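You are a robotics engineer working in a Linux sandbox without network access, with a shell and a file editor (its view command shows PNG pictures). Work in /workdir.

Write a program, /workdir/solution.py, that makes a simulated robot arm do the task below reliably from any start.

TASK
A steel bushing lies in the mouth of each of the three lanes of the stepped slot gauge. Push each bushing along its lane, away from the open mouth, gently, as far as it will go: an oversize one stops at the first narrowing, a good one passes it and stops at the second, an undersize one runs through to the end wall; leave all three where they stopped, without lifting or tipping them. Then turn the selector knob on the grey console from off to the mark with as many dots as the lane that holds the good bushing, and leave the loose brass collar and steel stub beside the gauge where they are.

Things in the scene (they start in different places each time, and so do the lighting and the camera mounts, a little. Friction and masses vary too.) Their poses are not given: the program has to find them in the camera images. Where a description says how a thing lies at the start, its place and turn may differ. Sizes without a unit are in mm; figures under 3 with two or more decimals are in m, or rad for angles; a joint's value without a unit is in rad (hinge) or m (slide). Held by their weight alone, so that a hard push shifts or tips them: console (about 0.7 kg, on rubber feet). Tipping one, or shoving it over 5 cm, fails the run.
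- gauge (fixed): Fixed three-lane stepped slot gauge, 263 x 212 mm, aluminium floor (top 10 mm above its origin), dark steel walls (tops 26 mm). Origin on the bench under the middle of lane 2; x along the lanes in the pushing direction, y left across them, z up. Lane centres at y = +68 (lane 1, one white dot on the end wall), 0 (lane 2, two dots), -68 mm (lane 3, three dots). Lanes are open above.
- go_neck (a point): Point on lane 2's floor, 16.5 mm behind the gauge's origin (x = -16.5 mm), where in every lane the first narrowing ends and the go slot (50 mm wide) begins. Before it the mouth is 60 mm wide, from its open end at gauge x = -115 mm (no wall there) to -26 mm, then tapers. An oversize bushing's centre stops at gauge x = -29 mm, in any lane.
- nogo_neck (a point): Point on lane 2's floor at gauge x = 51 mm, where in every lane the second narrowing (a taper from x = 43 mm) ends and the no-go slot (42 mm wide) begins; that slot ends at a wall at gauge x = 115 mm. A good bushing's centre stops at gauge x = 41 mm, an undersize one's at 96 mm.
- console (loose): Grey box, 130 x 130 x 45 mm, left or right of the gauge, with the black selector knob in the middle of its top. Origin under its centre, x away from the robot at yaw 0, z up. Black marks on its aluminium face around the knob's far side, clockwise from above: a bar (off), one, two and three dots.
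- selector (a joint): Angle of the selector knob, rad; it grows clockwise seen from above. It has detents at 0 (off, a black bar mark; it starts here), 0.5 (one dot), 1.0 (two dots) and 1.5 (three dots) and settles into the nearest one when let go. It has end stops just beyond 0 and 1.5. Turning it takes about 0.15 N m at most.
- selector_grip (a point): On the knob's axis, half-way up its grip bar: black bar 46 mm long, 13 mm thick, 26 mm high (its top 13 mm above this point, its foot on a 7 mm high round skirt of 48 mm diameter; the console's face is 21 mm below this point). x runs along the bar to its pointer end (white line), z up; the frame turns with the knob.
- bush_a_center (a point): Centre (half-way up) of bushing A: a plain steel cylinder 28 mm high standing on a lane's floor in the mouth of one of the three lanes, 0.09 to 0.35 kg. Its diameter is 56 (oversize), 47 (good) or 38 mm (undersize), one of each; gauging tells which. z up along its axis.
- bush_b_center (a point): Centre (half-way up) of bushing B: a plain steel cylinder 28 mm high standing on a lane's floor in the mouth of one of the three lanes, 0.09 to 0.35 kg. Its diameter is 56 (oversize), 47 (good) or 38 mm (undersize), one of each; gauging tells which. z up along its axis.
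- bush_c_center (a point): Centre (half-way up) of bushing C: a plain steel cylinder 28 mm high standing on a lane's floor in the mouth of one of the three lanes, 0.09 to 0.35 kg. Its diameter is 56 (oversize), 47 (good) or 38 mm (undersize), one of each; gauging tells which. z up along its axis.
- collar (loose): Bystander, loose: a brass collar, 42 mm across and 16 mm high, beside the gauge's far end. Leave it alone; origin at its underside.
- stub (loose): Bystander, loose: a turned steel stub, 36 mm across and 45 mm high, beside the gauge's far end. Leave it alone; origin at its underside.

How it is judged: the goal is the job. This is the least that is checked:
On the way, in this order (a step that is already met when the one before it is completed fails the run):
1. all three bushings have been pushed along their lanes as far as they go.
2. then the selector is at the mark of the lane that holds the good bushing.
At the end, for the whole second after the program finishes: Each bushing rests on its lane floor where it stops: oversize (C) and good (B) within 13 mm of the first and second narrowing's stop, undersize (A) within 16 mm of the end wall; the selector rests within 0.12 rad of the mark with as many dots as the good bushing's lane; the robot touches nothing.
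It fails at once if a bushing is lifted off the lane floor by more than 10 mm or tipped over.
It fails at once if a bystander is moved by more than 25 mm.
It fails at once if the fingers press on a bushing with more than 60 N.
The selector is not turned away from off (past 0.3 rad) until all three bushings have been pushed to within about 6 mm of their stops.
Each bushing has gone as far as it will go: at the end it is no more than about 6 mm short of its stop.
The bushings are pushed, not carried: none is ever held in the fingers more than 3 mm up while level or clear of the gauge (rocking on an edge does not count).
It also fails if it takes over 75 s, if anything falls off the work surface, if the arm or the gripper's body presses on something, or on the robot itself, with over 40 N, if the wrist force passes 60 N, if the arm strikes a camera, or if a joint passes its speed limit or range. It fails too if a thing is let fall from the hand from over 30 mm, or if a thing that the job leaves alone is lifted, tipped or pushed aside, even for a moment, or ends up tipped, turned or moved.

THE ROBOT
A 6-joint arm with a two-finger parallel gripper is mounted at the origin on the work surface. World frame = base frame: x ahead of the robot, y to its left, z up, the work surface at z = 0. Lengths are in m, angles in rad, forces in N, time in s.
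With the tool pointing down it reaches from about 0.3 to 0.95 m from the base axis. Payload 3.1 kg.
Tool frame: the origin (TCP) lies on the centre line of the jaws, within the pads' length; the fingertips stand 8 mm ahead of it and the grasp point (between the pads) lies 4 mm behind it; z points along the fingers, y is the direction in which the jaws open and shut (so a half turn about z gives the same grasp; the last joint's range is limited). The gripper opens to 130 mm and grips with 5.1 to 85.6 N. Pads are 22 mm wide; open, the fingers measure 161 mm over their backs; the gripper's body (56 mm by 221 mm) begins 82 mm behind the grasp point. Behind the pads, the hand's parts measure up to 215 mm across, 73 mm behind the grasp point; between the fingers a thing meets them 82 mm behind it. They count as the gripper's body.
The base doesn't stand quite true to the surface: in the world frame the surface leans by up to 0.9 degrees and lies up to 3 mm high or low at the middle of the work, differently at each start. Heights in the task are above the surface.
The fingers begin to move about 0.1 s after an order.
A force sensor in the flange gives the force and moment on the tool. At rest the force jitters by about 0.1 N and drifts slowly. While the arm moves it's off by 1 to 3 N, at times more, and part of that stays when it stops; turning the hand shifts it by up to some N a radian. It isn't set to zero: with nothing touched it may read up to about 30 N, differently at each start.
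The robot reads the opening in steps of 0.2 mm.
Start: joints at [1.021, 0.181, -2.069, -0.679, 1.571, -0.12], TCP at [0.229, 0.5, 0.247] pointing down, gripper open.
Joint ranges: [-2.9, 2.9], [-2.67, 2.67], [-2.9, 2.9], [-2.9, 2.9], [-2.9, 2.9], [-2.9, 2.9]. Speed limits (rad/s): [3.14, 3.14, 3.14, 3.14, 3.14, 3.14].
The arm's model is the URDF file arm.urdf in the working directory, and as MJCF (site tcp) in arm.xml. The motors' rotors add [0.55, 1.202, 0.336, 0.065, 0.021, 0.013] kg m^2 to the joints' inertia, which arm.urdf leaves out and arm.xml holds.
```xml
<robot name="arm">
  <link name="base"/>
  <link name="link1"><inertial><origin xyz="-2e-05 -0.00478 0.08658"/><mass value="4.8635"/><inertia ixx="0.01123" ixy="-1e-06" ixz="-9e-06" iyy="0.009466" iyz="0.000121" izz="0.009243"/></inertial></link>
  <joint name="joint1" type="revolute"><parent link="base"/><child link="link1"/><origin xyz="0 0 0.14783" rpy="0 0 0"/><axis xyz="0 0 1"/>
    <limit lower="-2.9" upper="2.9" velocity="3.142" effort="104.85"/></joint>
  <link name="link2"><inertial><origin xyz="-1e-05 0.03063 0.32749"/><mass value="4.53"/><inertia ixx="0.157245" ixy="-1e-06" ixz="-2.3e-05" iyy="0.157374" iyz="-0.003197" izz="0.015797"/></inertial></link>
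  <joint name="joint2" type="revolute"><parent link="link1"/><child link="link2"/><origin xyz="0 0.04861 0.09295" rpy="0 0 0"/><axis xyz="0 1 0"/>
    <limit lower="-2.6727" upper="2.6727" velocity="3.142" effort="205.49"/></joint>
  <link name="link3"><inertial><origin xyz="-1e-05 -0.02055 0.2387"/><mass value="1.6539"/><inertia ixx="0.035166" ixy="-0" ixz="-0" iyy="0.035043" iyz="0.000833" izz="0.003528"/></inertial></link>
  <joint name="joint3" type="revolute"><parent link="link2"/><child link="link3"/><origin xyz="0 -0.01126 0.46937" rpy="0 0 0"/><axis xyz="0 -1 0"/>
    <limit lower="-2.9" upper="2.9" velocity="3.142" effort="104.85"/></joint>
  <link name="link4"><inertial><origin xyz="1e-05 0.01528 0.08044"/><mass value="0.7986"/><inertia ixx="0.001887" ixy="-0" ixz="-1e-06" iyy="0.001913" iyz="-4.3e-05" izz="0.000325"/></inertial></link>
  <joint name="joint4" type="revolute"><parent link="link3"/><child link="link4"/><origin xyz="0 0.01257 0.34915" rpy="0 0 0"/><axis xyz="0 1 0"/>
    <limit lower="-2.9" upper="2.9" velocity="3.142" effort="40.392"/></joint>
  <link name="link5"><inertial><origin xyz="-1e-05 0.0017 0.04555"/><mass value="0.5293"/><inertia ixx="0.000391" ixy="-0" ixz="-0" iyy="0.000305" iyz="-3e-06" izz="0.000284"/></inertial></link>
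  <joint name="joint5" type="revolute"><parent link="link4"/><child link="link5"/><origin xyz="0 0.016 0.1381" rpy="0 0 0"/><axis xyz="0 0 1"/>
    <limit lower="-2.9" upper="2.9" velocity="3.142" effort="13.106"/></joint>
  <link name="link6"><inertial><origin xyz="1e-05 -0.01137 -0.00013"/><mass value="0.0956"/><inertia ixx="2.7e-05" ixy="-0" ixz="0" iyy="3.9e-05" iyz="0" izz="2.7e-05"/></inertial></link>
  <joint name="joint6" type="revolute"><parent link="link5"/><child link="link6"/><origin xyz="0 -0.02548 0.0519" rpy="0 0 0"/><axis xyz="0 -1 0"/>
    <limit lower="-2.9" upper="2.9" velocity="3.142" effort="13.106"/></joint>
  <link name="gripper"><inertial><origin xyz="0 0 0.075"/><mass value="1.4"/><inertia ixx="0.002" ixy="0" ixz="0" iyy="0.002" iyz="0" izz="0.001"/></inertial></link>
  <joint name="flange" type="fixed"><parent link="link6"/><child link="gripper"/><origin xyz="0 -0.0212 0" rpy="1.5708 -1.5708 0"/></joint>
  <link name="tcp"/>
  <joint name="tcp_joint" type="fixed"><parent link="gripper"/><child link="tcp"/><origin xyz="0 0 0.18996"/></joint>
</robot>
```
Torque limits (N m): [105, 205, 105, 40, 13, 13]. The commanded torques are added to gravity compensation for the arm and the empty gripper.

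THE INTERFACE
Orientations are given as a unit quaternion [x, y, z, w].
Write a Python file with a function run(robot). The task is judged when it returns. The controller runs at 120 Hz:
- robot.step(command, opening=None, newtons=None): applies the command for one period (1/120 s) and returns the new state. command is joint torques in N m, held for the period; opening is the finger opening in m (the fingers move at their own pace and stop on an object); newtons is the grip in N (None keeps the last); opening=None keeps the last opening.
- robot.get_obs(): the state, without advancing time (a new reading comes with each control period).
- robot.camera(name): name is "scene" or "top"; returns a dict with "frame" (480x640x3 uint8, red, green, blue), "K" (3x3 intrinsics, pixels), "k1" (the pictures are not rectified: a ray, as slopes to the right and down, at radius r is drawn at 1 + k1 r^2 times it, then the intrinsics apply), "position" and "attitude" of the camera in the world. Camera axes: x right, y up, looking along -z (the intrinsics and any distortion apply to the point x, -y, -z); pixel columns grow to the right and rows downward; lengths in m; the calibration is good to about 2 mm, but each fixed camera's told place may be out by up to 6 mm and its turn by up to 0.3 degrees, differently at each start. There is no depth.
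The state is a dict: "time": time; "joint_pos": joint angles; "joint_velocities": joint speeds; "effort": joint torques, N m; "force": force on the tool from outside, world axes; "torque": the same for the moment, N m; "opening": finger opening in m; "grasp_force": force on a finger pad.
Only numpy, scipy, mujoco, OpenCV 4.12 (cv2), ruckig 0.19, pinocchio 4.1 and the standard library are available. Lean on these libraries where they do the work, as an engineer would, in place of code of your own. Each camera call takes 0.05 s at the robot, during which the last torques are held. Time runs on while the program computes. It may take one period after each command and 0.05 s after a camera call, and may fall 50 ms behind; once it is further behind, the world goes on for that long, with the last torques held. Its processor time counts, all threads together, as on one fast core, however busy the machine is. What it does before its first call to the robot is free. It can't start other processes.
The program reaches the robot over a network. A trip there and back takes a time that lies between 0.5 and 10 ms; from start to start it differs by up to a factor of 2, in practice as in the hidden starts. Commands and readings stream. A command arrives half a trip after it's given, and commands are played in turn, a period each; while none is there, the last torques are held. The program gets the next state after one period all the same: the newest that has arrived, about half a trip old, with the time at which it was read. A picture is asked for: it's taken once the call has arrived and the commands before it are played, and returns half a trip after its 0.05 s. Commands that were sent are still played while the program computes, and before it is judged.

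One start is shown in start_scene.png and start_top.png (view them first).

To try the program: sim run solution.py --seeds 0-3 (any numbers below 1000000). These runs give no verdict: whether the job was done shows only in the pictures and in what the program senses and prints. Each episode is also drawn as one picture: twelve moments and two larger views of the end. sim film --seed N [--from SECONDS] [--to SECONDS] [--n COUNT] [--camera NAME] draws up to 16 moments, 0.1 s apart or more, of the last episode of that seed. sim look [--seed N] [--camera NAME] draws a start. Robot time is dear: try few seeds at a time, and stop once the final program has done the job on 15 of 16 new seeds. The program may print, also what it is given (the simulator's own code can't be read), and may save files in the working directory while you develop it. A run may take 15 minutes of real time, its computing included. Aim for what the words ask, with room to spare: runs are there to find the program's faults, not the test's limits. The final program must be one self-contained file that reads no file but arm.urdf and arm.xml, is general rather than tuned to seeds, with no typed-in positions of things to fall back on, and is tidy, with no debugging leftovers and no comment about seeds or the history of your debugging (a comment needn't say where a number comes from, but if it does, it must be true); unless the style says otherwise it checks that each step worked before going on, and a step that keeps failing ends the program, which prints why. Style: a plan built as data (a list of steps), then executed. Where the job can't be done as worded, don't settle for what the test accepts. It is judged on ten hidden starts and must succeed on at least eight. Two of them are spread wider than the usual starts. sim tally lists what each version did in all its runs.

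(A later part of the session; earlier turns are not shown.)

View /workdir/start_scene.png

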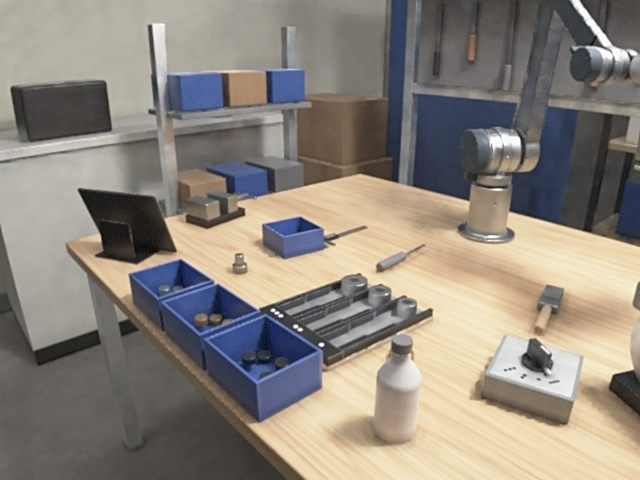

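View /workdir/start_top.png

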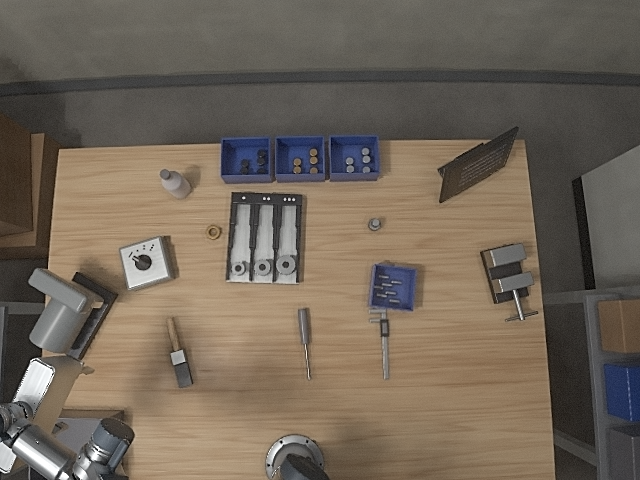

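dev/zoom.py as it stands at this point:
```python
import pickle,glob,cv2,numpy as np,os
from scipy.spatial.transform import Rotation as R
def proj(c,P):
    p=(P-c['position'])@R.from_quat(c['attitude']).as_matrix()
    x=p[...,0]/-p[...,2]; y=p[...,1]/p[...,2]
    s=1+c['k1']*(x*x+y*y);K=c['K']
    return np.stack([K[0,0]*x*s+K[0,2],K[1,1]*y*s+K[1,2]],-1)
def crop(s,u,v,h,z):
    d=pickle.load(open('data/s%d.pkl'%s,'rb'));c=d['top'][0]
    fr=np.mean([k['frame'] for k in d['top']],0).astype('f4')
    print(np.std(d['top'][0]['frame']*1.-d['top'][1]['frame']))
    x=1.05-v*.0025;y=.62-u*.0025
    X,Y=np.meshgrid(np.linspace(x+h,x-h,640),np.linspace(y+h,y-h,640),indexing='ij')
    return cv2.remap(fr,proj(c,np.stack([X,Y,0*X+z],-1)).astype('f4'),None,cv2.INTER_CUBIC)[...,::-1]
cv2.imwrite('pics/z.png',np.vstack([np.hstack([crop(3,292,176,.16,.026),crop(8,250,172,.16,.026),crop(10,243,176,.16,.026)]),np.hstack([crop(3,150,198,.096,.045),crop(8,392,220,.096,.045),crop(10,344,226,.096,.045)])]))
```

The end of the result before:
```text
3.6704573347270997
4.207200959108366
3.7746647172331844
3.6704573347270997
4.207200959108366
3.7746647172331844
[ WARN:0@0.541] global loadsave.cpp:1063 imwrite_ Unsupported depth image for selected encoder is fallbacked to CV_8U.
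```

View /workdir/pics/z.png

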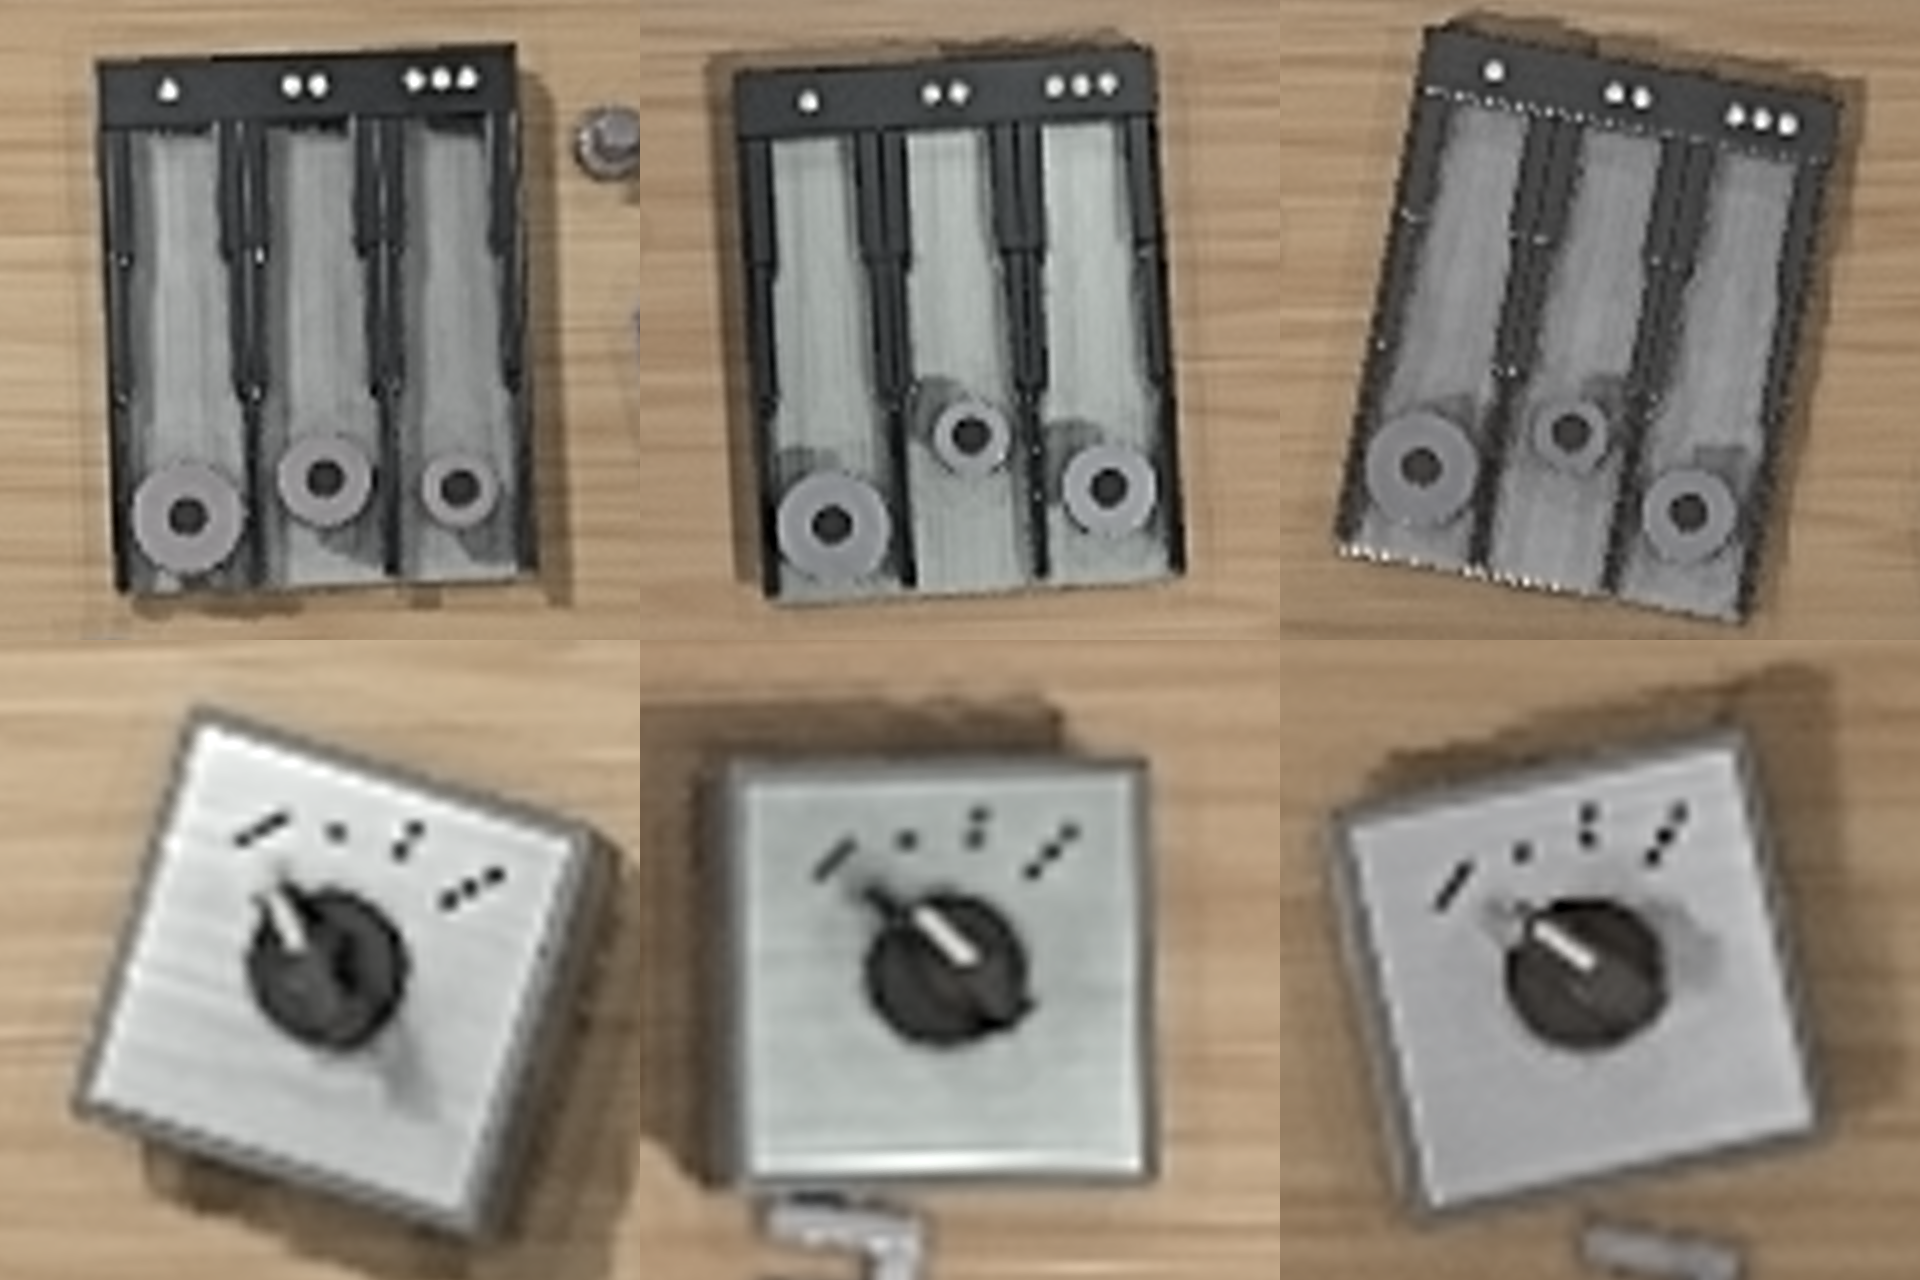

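```bash
cd /workdir; cat > dev/ctl.py <<'E'
import numpy as np, mujoco, pickle
from ruckig import Ruckig, InputParameter, Trajectory
from scipy.spatial.transform import Rotation
import pinocchio as pin
DT=1/120
m=mujoco.MjModel.from_xml_path('arm.xml'); d=mujoco.MjData(m)
def fk(q):
    d.qpos[:]=q; mujoco.mj_kinematics(m,d); mujoco.mj_comPos(m,d)
    J=np.zeros((6,6)); mujoco.mj_jacSite(m,d,J[:3],J[3:],0)
    return d.site_xpos[0].copy(), d.site_xmat[0].reshape(3,3).copy(), J
def down(a):
    c,s=np.cos(a),np.sin(a); return np.array([[c,s,0],[s,-c,0],[0,0,-1.]])
def ik(p,q):
    for _ in range(2):
        x,R,J=fk(q); q=q+np.linalg.solve(J,np.r_[p[:3]-x,pin.log3(down(p[3])@R.T)])
    return q
def run(robot):
    o=robot.get_obs(); q=o['joint_pos'].copy(); x,R,J=fk(q); print(x,R)
    p=np.r_[x,np.arctan2(R[1,0],R[0,0])]; q=ik(p,q)
    S=dict(q=q,v=np.zeros(6),I=np.zeros(6),o=o,p=p); log=[]; pics=[]
    M=np.zeros((6,6)); W=20
    def tick(p,op=None):
        q=ik(p,S['q']); v=(q-S['q'])/DT; a=(v-S['v'])/DT; o=S['o']
        d.qpos[:]=q; d.qvel[:]=v; m.opt.gravity[:]=0; mujoco.mj_forward(m,d); mujoco.mj_fullM(m,M,d.qM)
        e=S['q']-o['joint_pos']; S['I']+=e*DT*4
        tau=M@(a+W*W*(e+S['I'])+1.6*W*(S['v']-o['joint_velocities']))+d.qfrc_bias
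        S.update(q=q,v=v,p=p,o=robot.step(tau,op,20))
        o=S['o']; log.append(np.r_[o['time'],q,v,o['joint_pos'],o['joint_velocities'],tau,M@a+d.qfrc_bias,o['force'],o['torque'],p[:3],fk(o['joint_pos'])[0],o['opening']])
    def move(t,v=.4,op=None):
        i=InputParameter(4); i.current_position=S['p']; i.target_position=t; i.max_velocity=[v]*3+[1.5]; i.max_acceleration=[1.]*3+[4]; i.max_jerk=[8.]*3+[30]
        T=Trajectory(4); Ruckig(4).calculate(i,T)
        for s in np.arange(DT,T.duration+.5,DT): tick(np.array(T.at_time(min(s,T.duration))[0]),op)
    y0=np.pi*np.round(p[3]/np.pi)
    move([.55,.1,.25,y0],op=0)
    move([.65,.1,.25,y0],.04)
    move([.65,.13,.25,y0],.015)
    move([.65,.13,.22,y0],.015)
    move([.80,.38,.33,y0+.55]); pics.append(robot.camera('scene'))
    move([.80,.38,.33,y0+.55-1.57]); pics.append(robot.camera('scene'))
    print(S['q'])
    pickle.dump((np.array(log),pics),open('data/ctl.pkl','wb'))
E
python - <<'E'
import sys; sys.path.insert(0,'dev')
from ctl import *
print(mujoco.__version__)
x,R,J=fk(np.array([1.021, 0.181, -2.069, -0.679, 1.571, -0.12]));print(x,R,np.arctan2(R[1,0],R[0,0]))
mujoco.mj_forward(m,d);M=np.zeros((6,6));mujoco.mj_fullM(m,M,d.qM);print(M.round(3))
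import matplotlib
E
```

```text
3.10.0
[0.22910216 0.50009894 0.24647694] [[ 4.16688995e-01  9.09049064e-01 -2.83419216e-04]
 [ 9.09049091e-01 -4.16689028e-01 -6.57054765e-05]
 [-1.77827180e-04 -2.30263232e-04 -9.99999958e-01]] 1.1409963262004426
Traceback (most recent call last):
  File "<stdin>", line 5, in <module>
TypeError: mj_fullM(): incompatible function arguments. The following argument types are supported:
    1. (m: mujoco._structs.MjModel, d: mujoco._structs.MjData, dst: typing.Annotated[numpy.typing.NDArray[numpy.float64], "[m, n]", "flags.writeable", "flags.c_contiguous"]) -> None

Invoked with: <mujoco._structs.MjModel object at 0x7f34ee2e35f0>, array([[0., 0., 0., 0., 0., 0.],
       [0., 0., 0., 0., 0., 0.],
       [0., 0., 0., 0., 0., 0.],
       [0., 0., 0., 0., 0., 0.],
       [0., 0., 0., 0., 0., 0.],
       [0., 0., 0., 0., 0., 0.]]), array([ 1.53579995e+00,  3.01948646e+00, -1.61532126e-01,  1.22968145e+00,
       -5.41772425e-01, -5.57589931e-02,  1.67096477e-01, -2.61199358e-01,
        2.18937538e-01,  1.14135254e-02,  4.41707785e-02, -5.69264986e-06,
        1.37845865e-05, -1.62981215e-05,  9.44690809e-02,  1.38390016e-02,
        4.64953329e-07,  1.80742996e-07, -2.14201763e-07,  1.42076302e-07,
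       -1.03216487e-03])
```

```bash
cd /workdir; sed -i 's/mj_fullM(m,M,d.qM)/mj_fullM(m,d,M)/' dev/ctl.py; sim run dev/ctl.py --seeds 1; cat > dev/plot.py <<'E'
import numpy as np,cv2
def plot(t,rows,fn,w=1800,h=190):
    im=np.full((h*len(rows),w,3),255,'u1');C=[(0,0,220),(0,150,0),(220,0,0),(0,160,200),(200,0,200),(90,90,90)]
    for k,(n,Y) in enumerate(rows):
        Y=np.array(Y,float).reshape(len(t),-1);lo,hi=Y.min(),Y.max()+1e-9
        X=60+(t-t[0])/(t[-1]-t[0])*(w-70); f=lambda y:k*h+h-12-(y-lo)/(hi-lo)*(h-24)
        st=max(1,int((t[-1]-t[0])/30))
        for s in range(int(t[0])+1,int(t[-1])+1,st):
            x=int(np.interp(s,t,X));cv2.line(im,(x,k*h),(x,k*h+h),(230,)*3);cv2.putText(im,str(s),(x,k*h+h-2),0,.35,(0,0,0))
        for y in np.linspace(lo,hi,5): cv2.putText(im,'%.3g'%y,(0,int(f(y))),0,.4,(0,0,0));cv2.line(im,(60,int(f(y))),(w,int(f(y))),(230,)*3)
        if lo<0<hi: cv2.line(im,(60,int(f(0))),(w,int(f(0))),(150,)*3)
        for j in range(Y.shape[1]): cv2.polylines(im,[np.c_[X,f(Y[:,j])].astype('i4')],False,C[j%6],1,16)
        cv2.putText(im,n,(80,k*h+18),0,.55,(0,0,0));cv2.line(im,(0,k*h),(w,k*h),(0,0,0))
    cv2.imwrite(fn,im)
E
python - <<'E'
import sys,pickle; sys.path.insert(0,'dev')
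from plot import *
L,P=pickle.load(open('data/ctl.pkl','rb'))
t=L[:,0];q,v,qm,vm,tau,ff=[L[:,1+6*i:7+6*i] for i in range(6)]
plot(t,[('v',v),('e',q-qm),('fb123',(tau-ff)[:,:3]),('fb456',(tau-ff)[:,3:]),('F',L[:,37:40]),('T',L[:,40:43]),('ex mm',1e3*(L[:,43:46]-L[:,46:49])),('op',L[:,49])],'pics/p.png')
print(np.unique(np.diff(t).round(3),return_counts=True))
cv2.imwrite('pics/z.png',np.hstack([cv2.resize(p['frame'][...,::-1],None,fx=1.5,fy=1.5,interpolation=cv2.INTER_CUBIC) for p in P]))
E
```

View /workdir/pics/p.png

View /workdir/pics/z.png

```text
seed 1: ran (15.42 s)
  peaks (forces smoothed over 0.04 s; joint_speed as a share of its limit): {'wrist_N': 3.38, 'joint_speed': 0.57}
  printed:
    [0.22658169 0.49848886 0.24182946] [[ 0.41535391  0.90962583 -0.00787247]
     [ 0.90959951 -0.4154105  -0.00792724]
     [-0.01048113 -0.00386819 -0.99993759]]
    [ 0.36894941  0.82294878 -0.72877189  0.01907928  1.57079566  1.38894574]
seed 1 drawn, picture: /workdir/pics/film_17_1.png
1 run
(array([0.008, 0.058]), array([1679,    1]))
```

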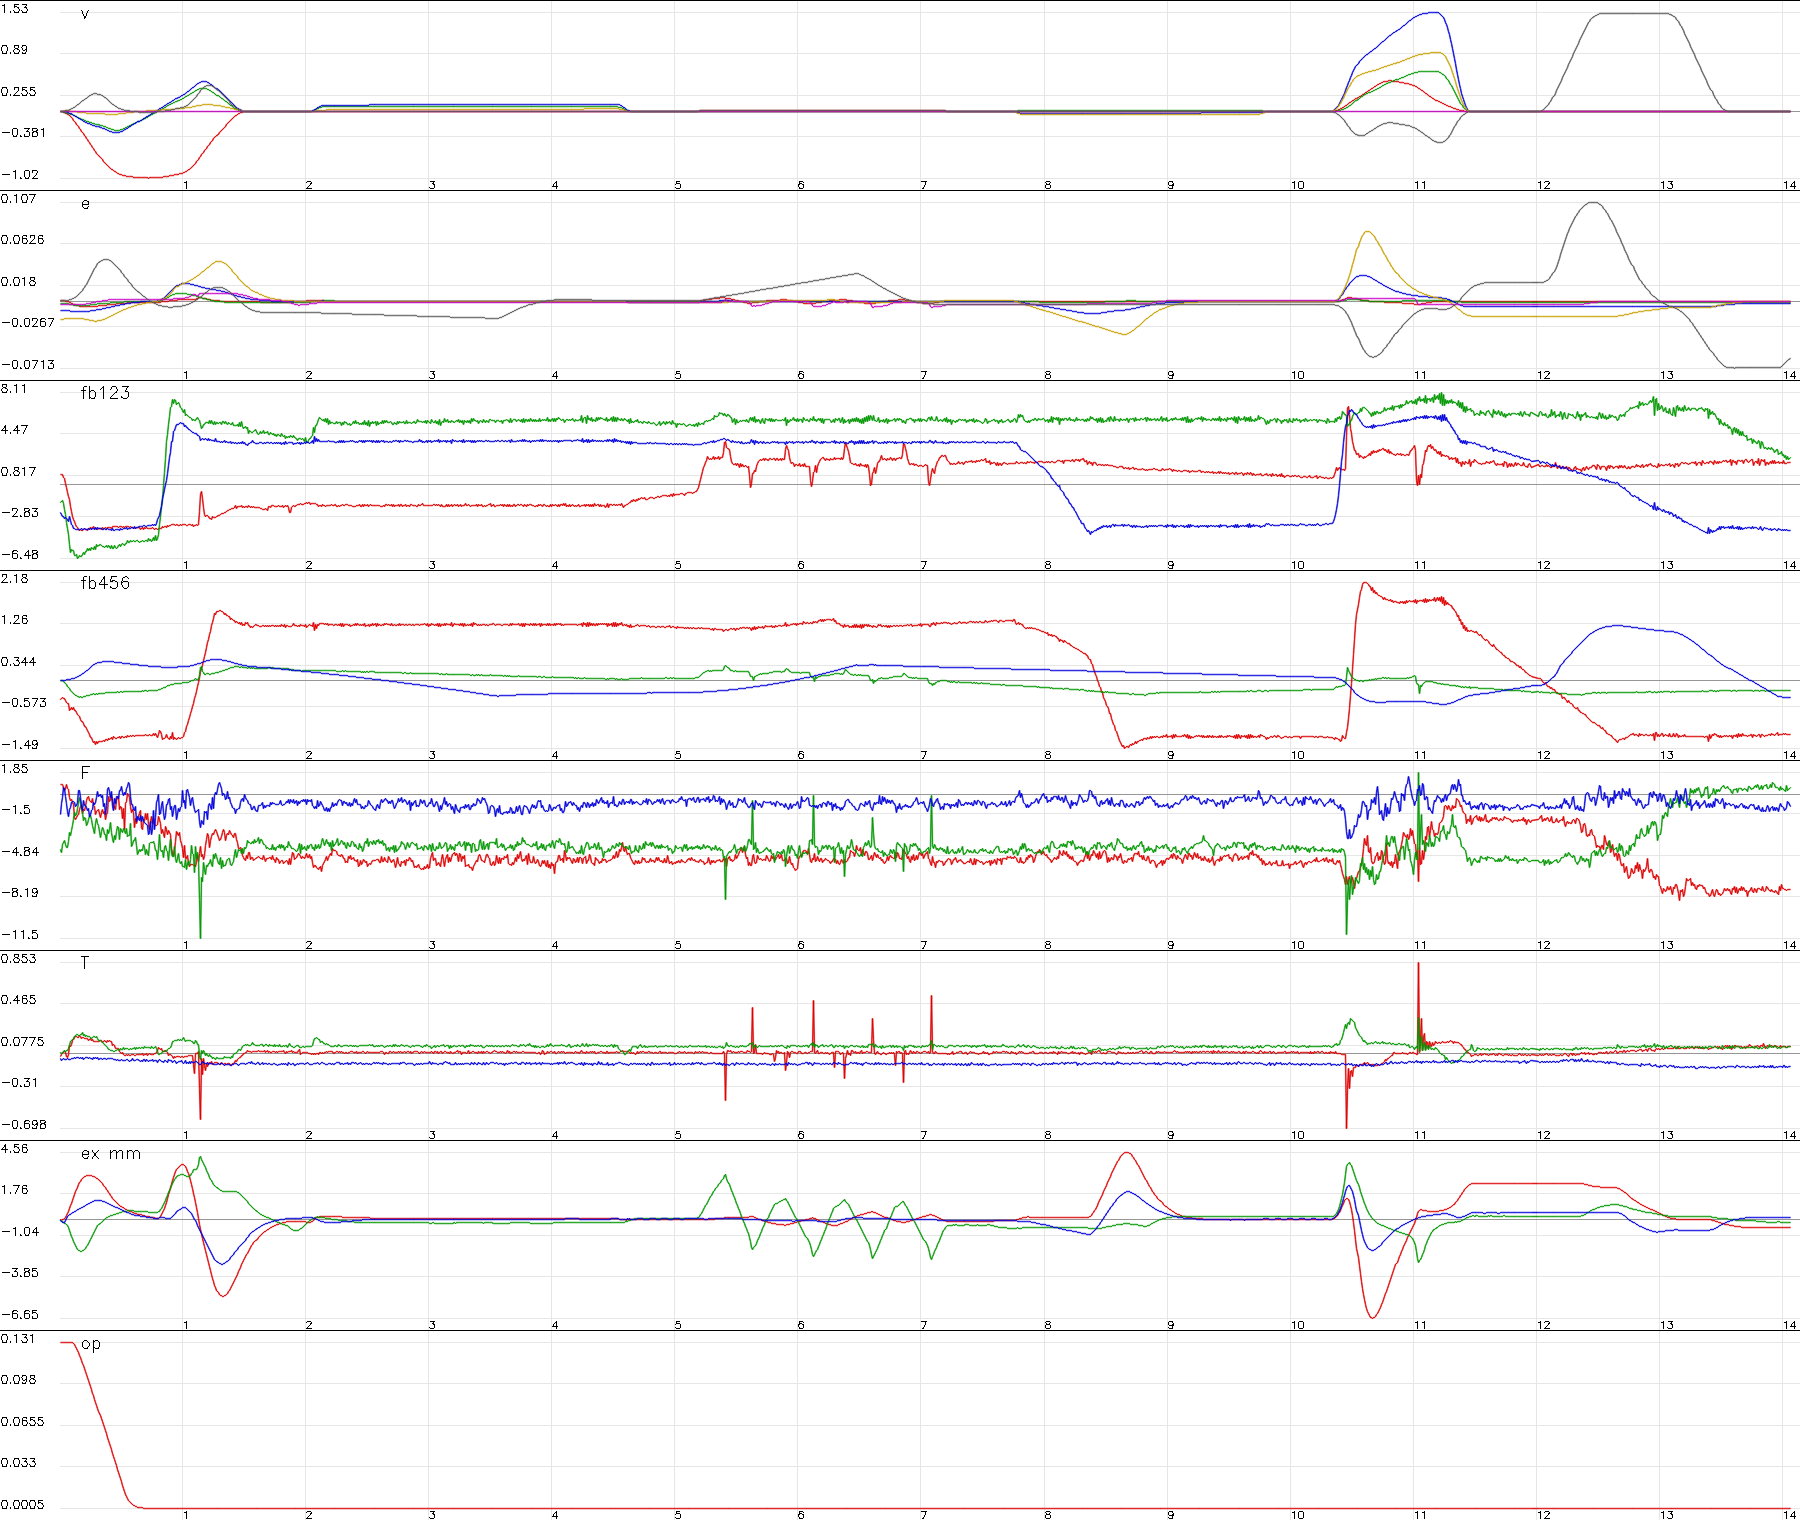

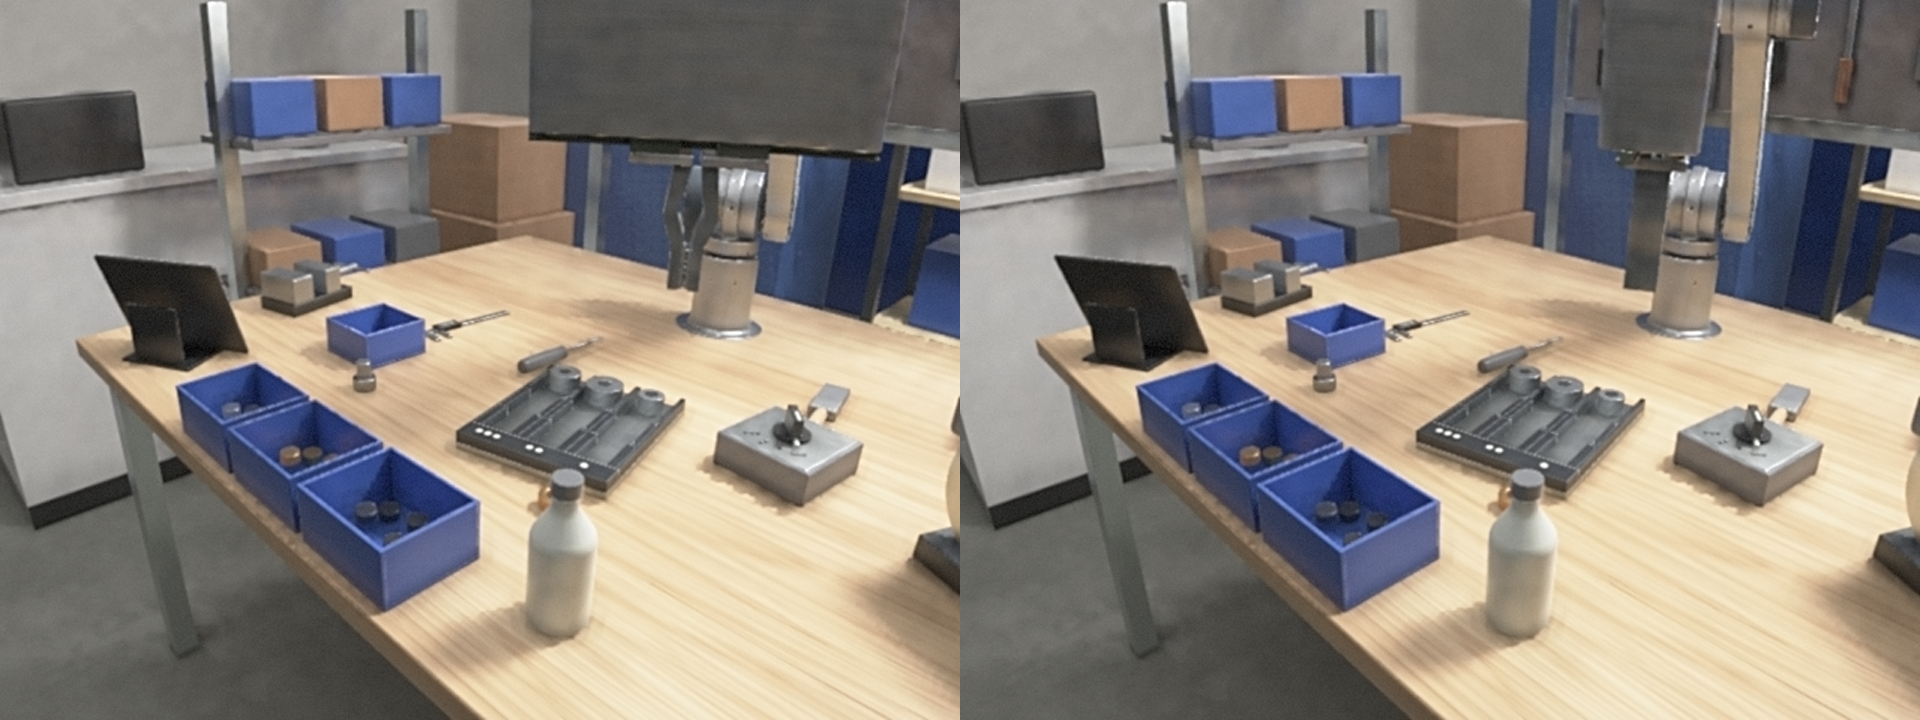

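```bash
cd /workdir; python - <<'E'
import sys,pickle; sys.path.insert(0,'dev')
from plot import *
L,P=pickle.load(open('data/ctl.pkl','rb'))
t=L[:,0];q,v,qm,vm,tau,ff=[L[:,1+6*i:7+6*i] for i in range(6)]
for j in range(6):
    k=abs(vm[:,j])>.02
    A=np.c_[np.sign(vm[k,j]),vm[k,j],np.ones(k.sum())]; print(j,k.sum(),np.linalg.lstsq(A,(tau-ff)[k,j],rcond=None)[0].round(2))
k=(t>5)&(t<7.6)
plot(t[k],[('q1 ref,meas',np.c_[q[k,0],qm[k,0]]),('v1',vm[k,0]),('tau1',tau[k,0]),('q5',qm[k,4]-np.pi/2),('v5',vm[k,4]),('tau5',tau[k,4]),('F',L[k,37:40])],'pics/p.png')
cv2.imwrite('pics/z.png',np.hstack([cv2.resize(p['frame'][90:210,400:520,::-1],None,fx=7,fy=7,interpolation=cv2.INTER_CUBIC) for p in P]))
E
```

View /workdir/pics/p.png

View /workdir/pics/z.png

```text
0 416 [ 2.36  1.27 -0.17]
1 658 [5.21 2.72 0.25]
2 732 [3.67 1.46 0.04]
3 737 [1.22 0.67 0.  ]
4 54 [ 0.42 -6.15  0.02]
5 593 [ 0.29  0.59 -0.  ]
```

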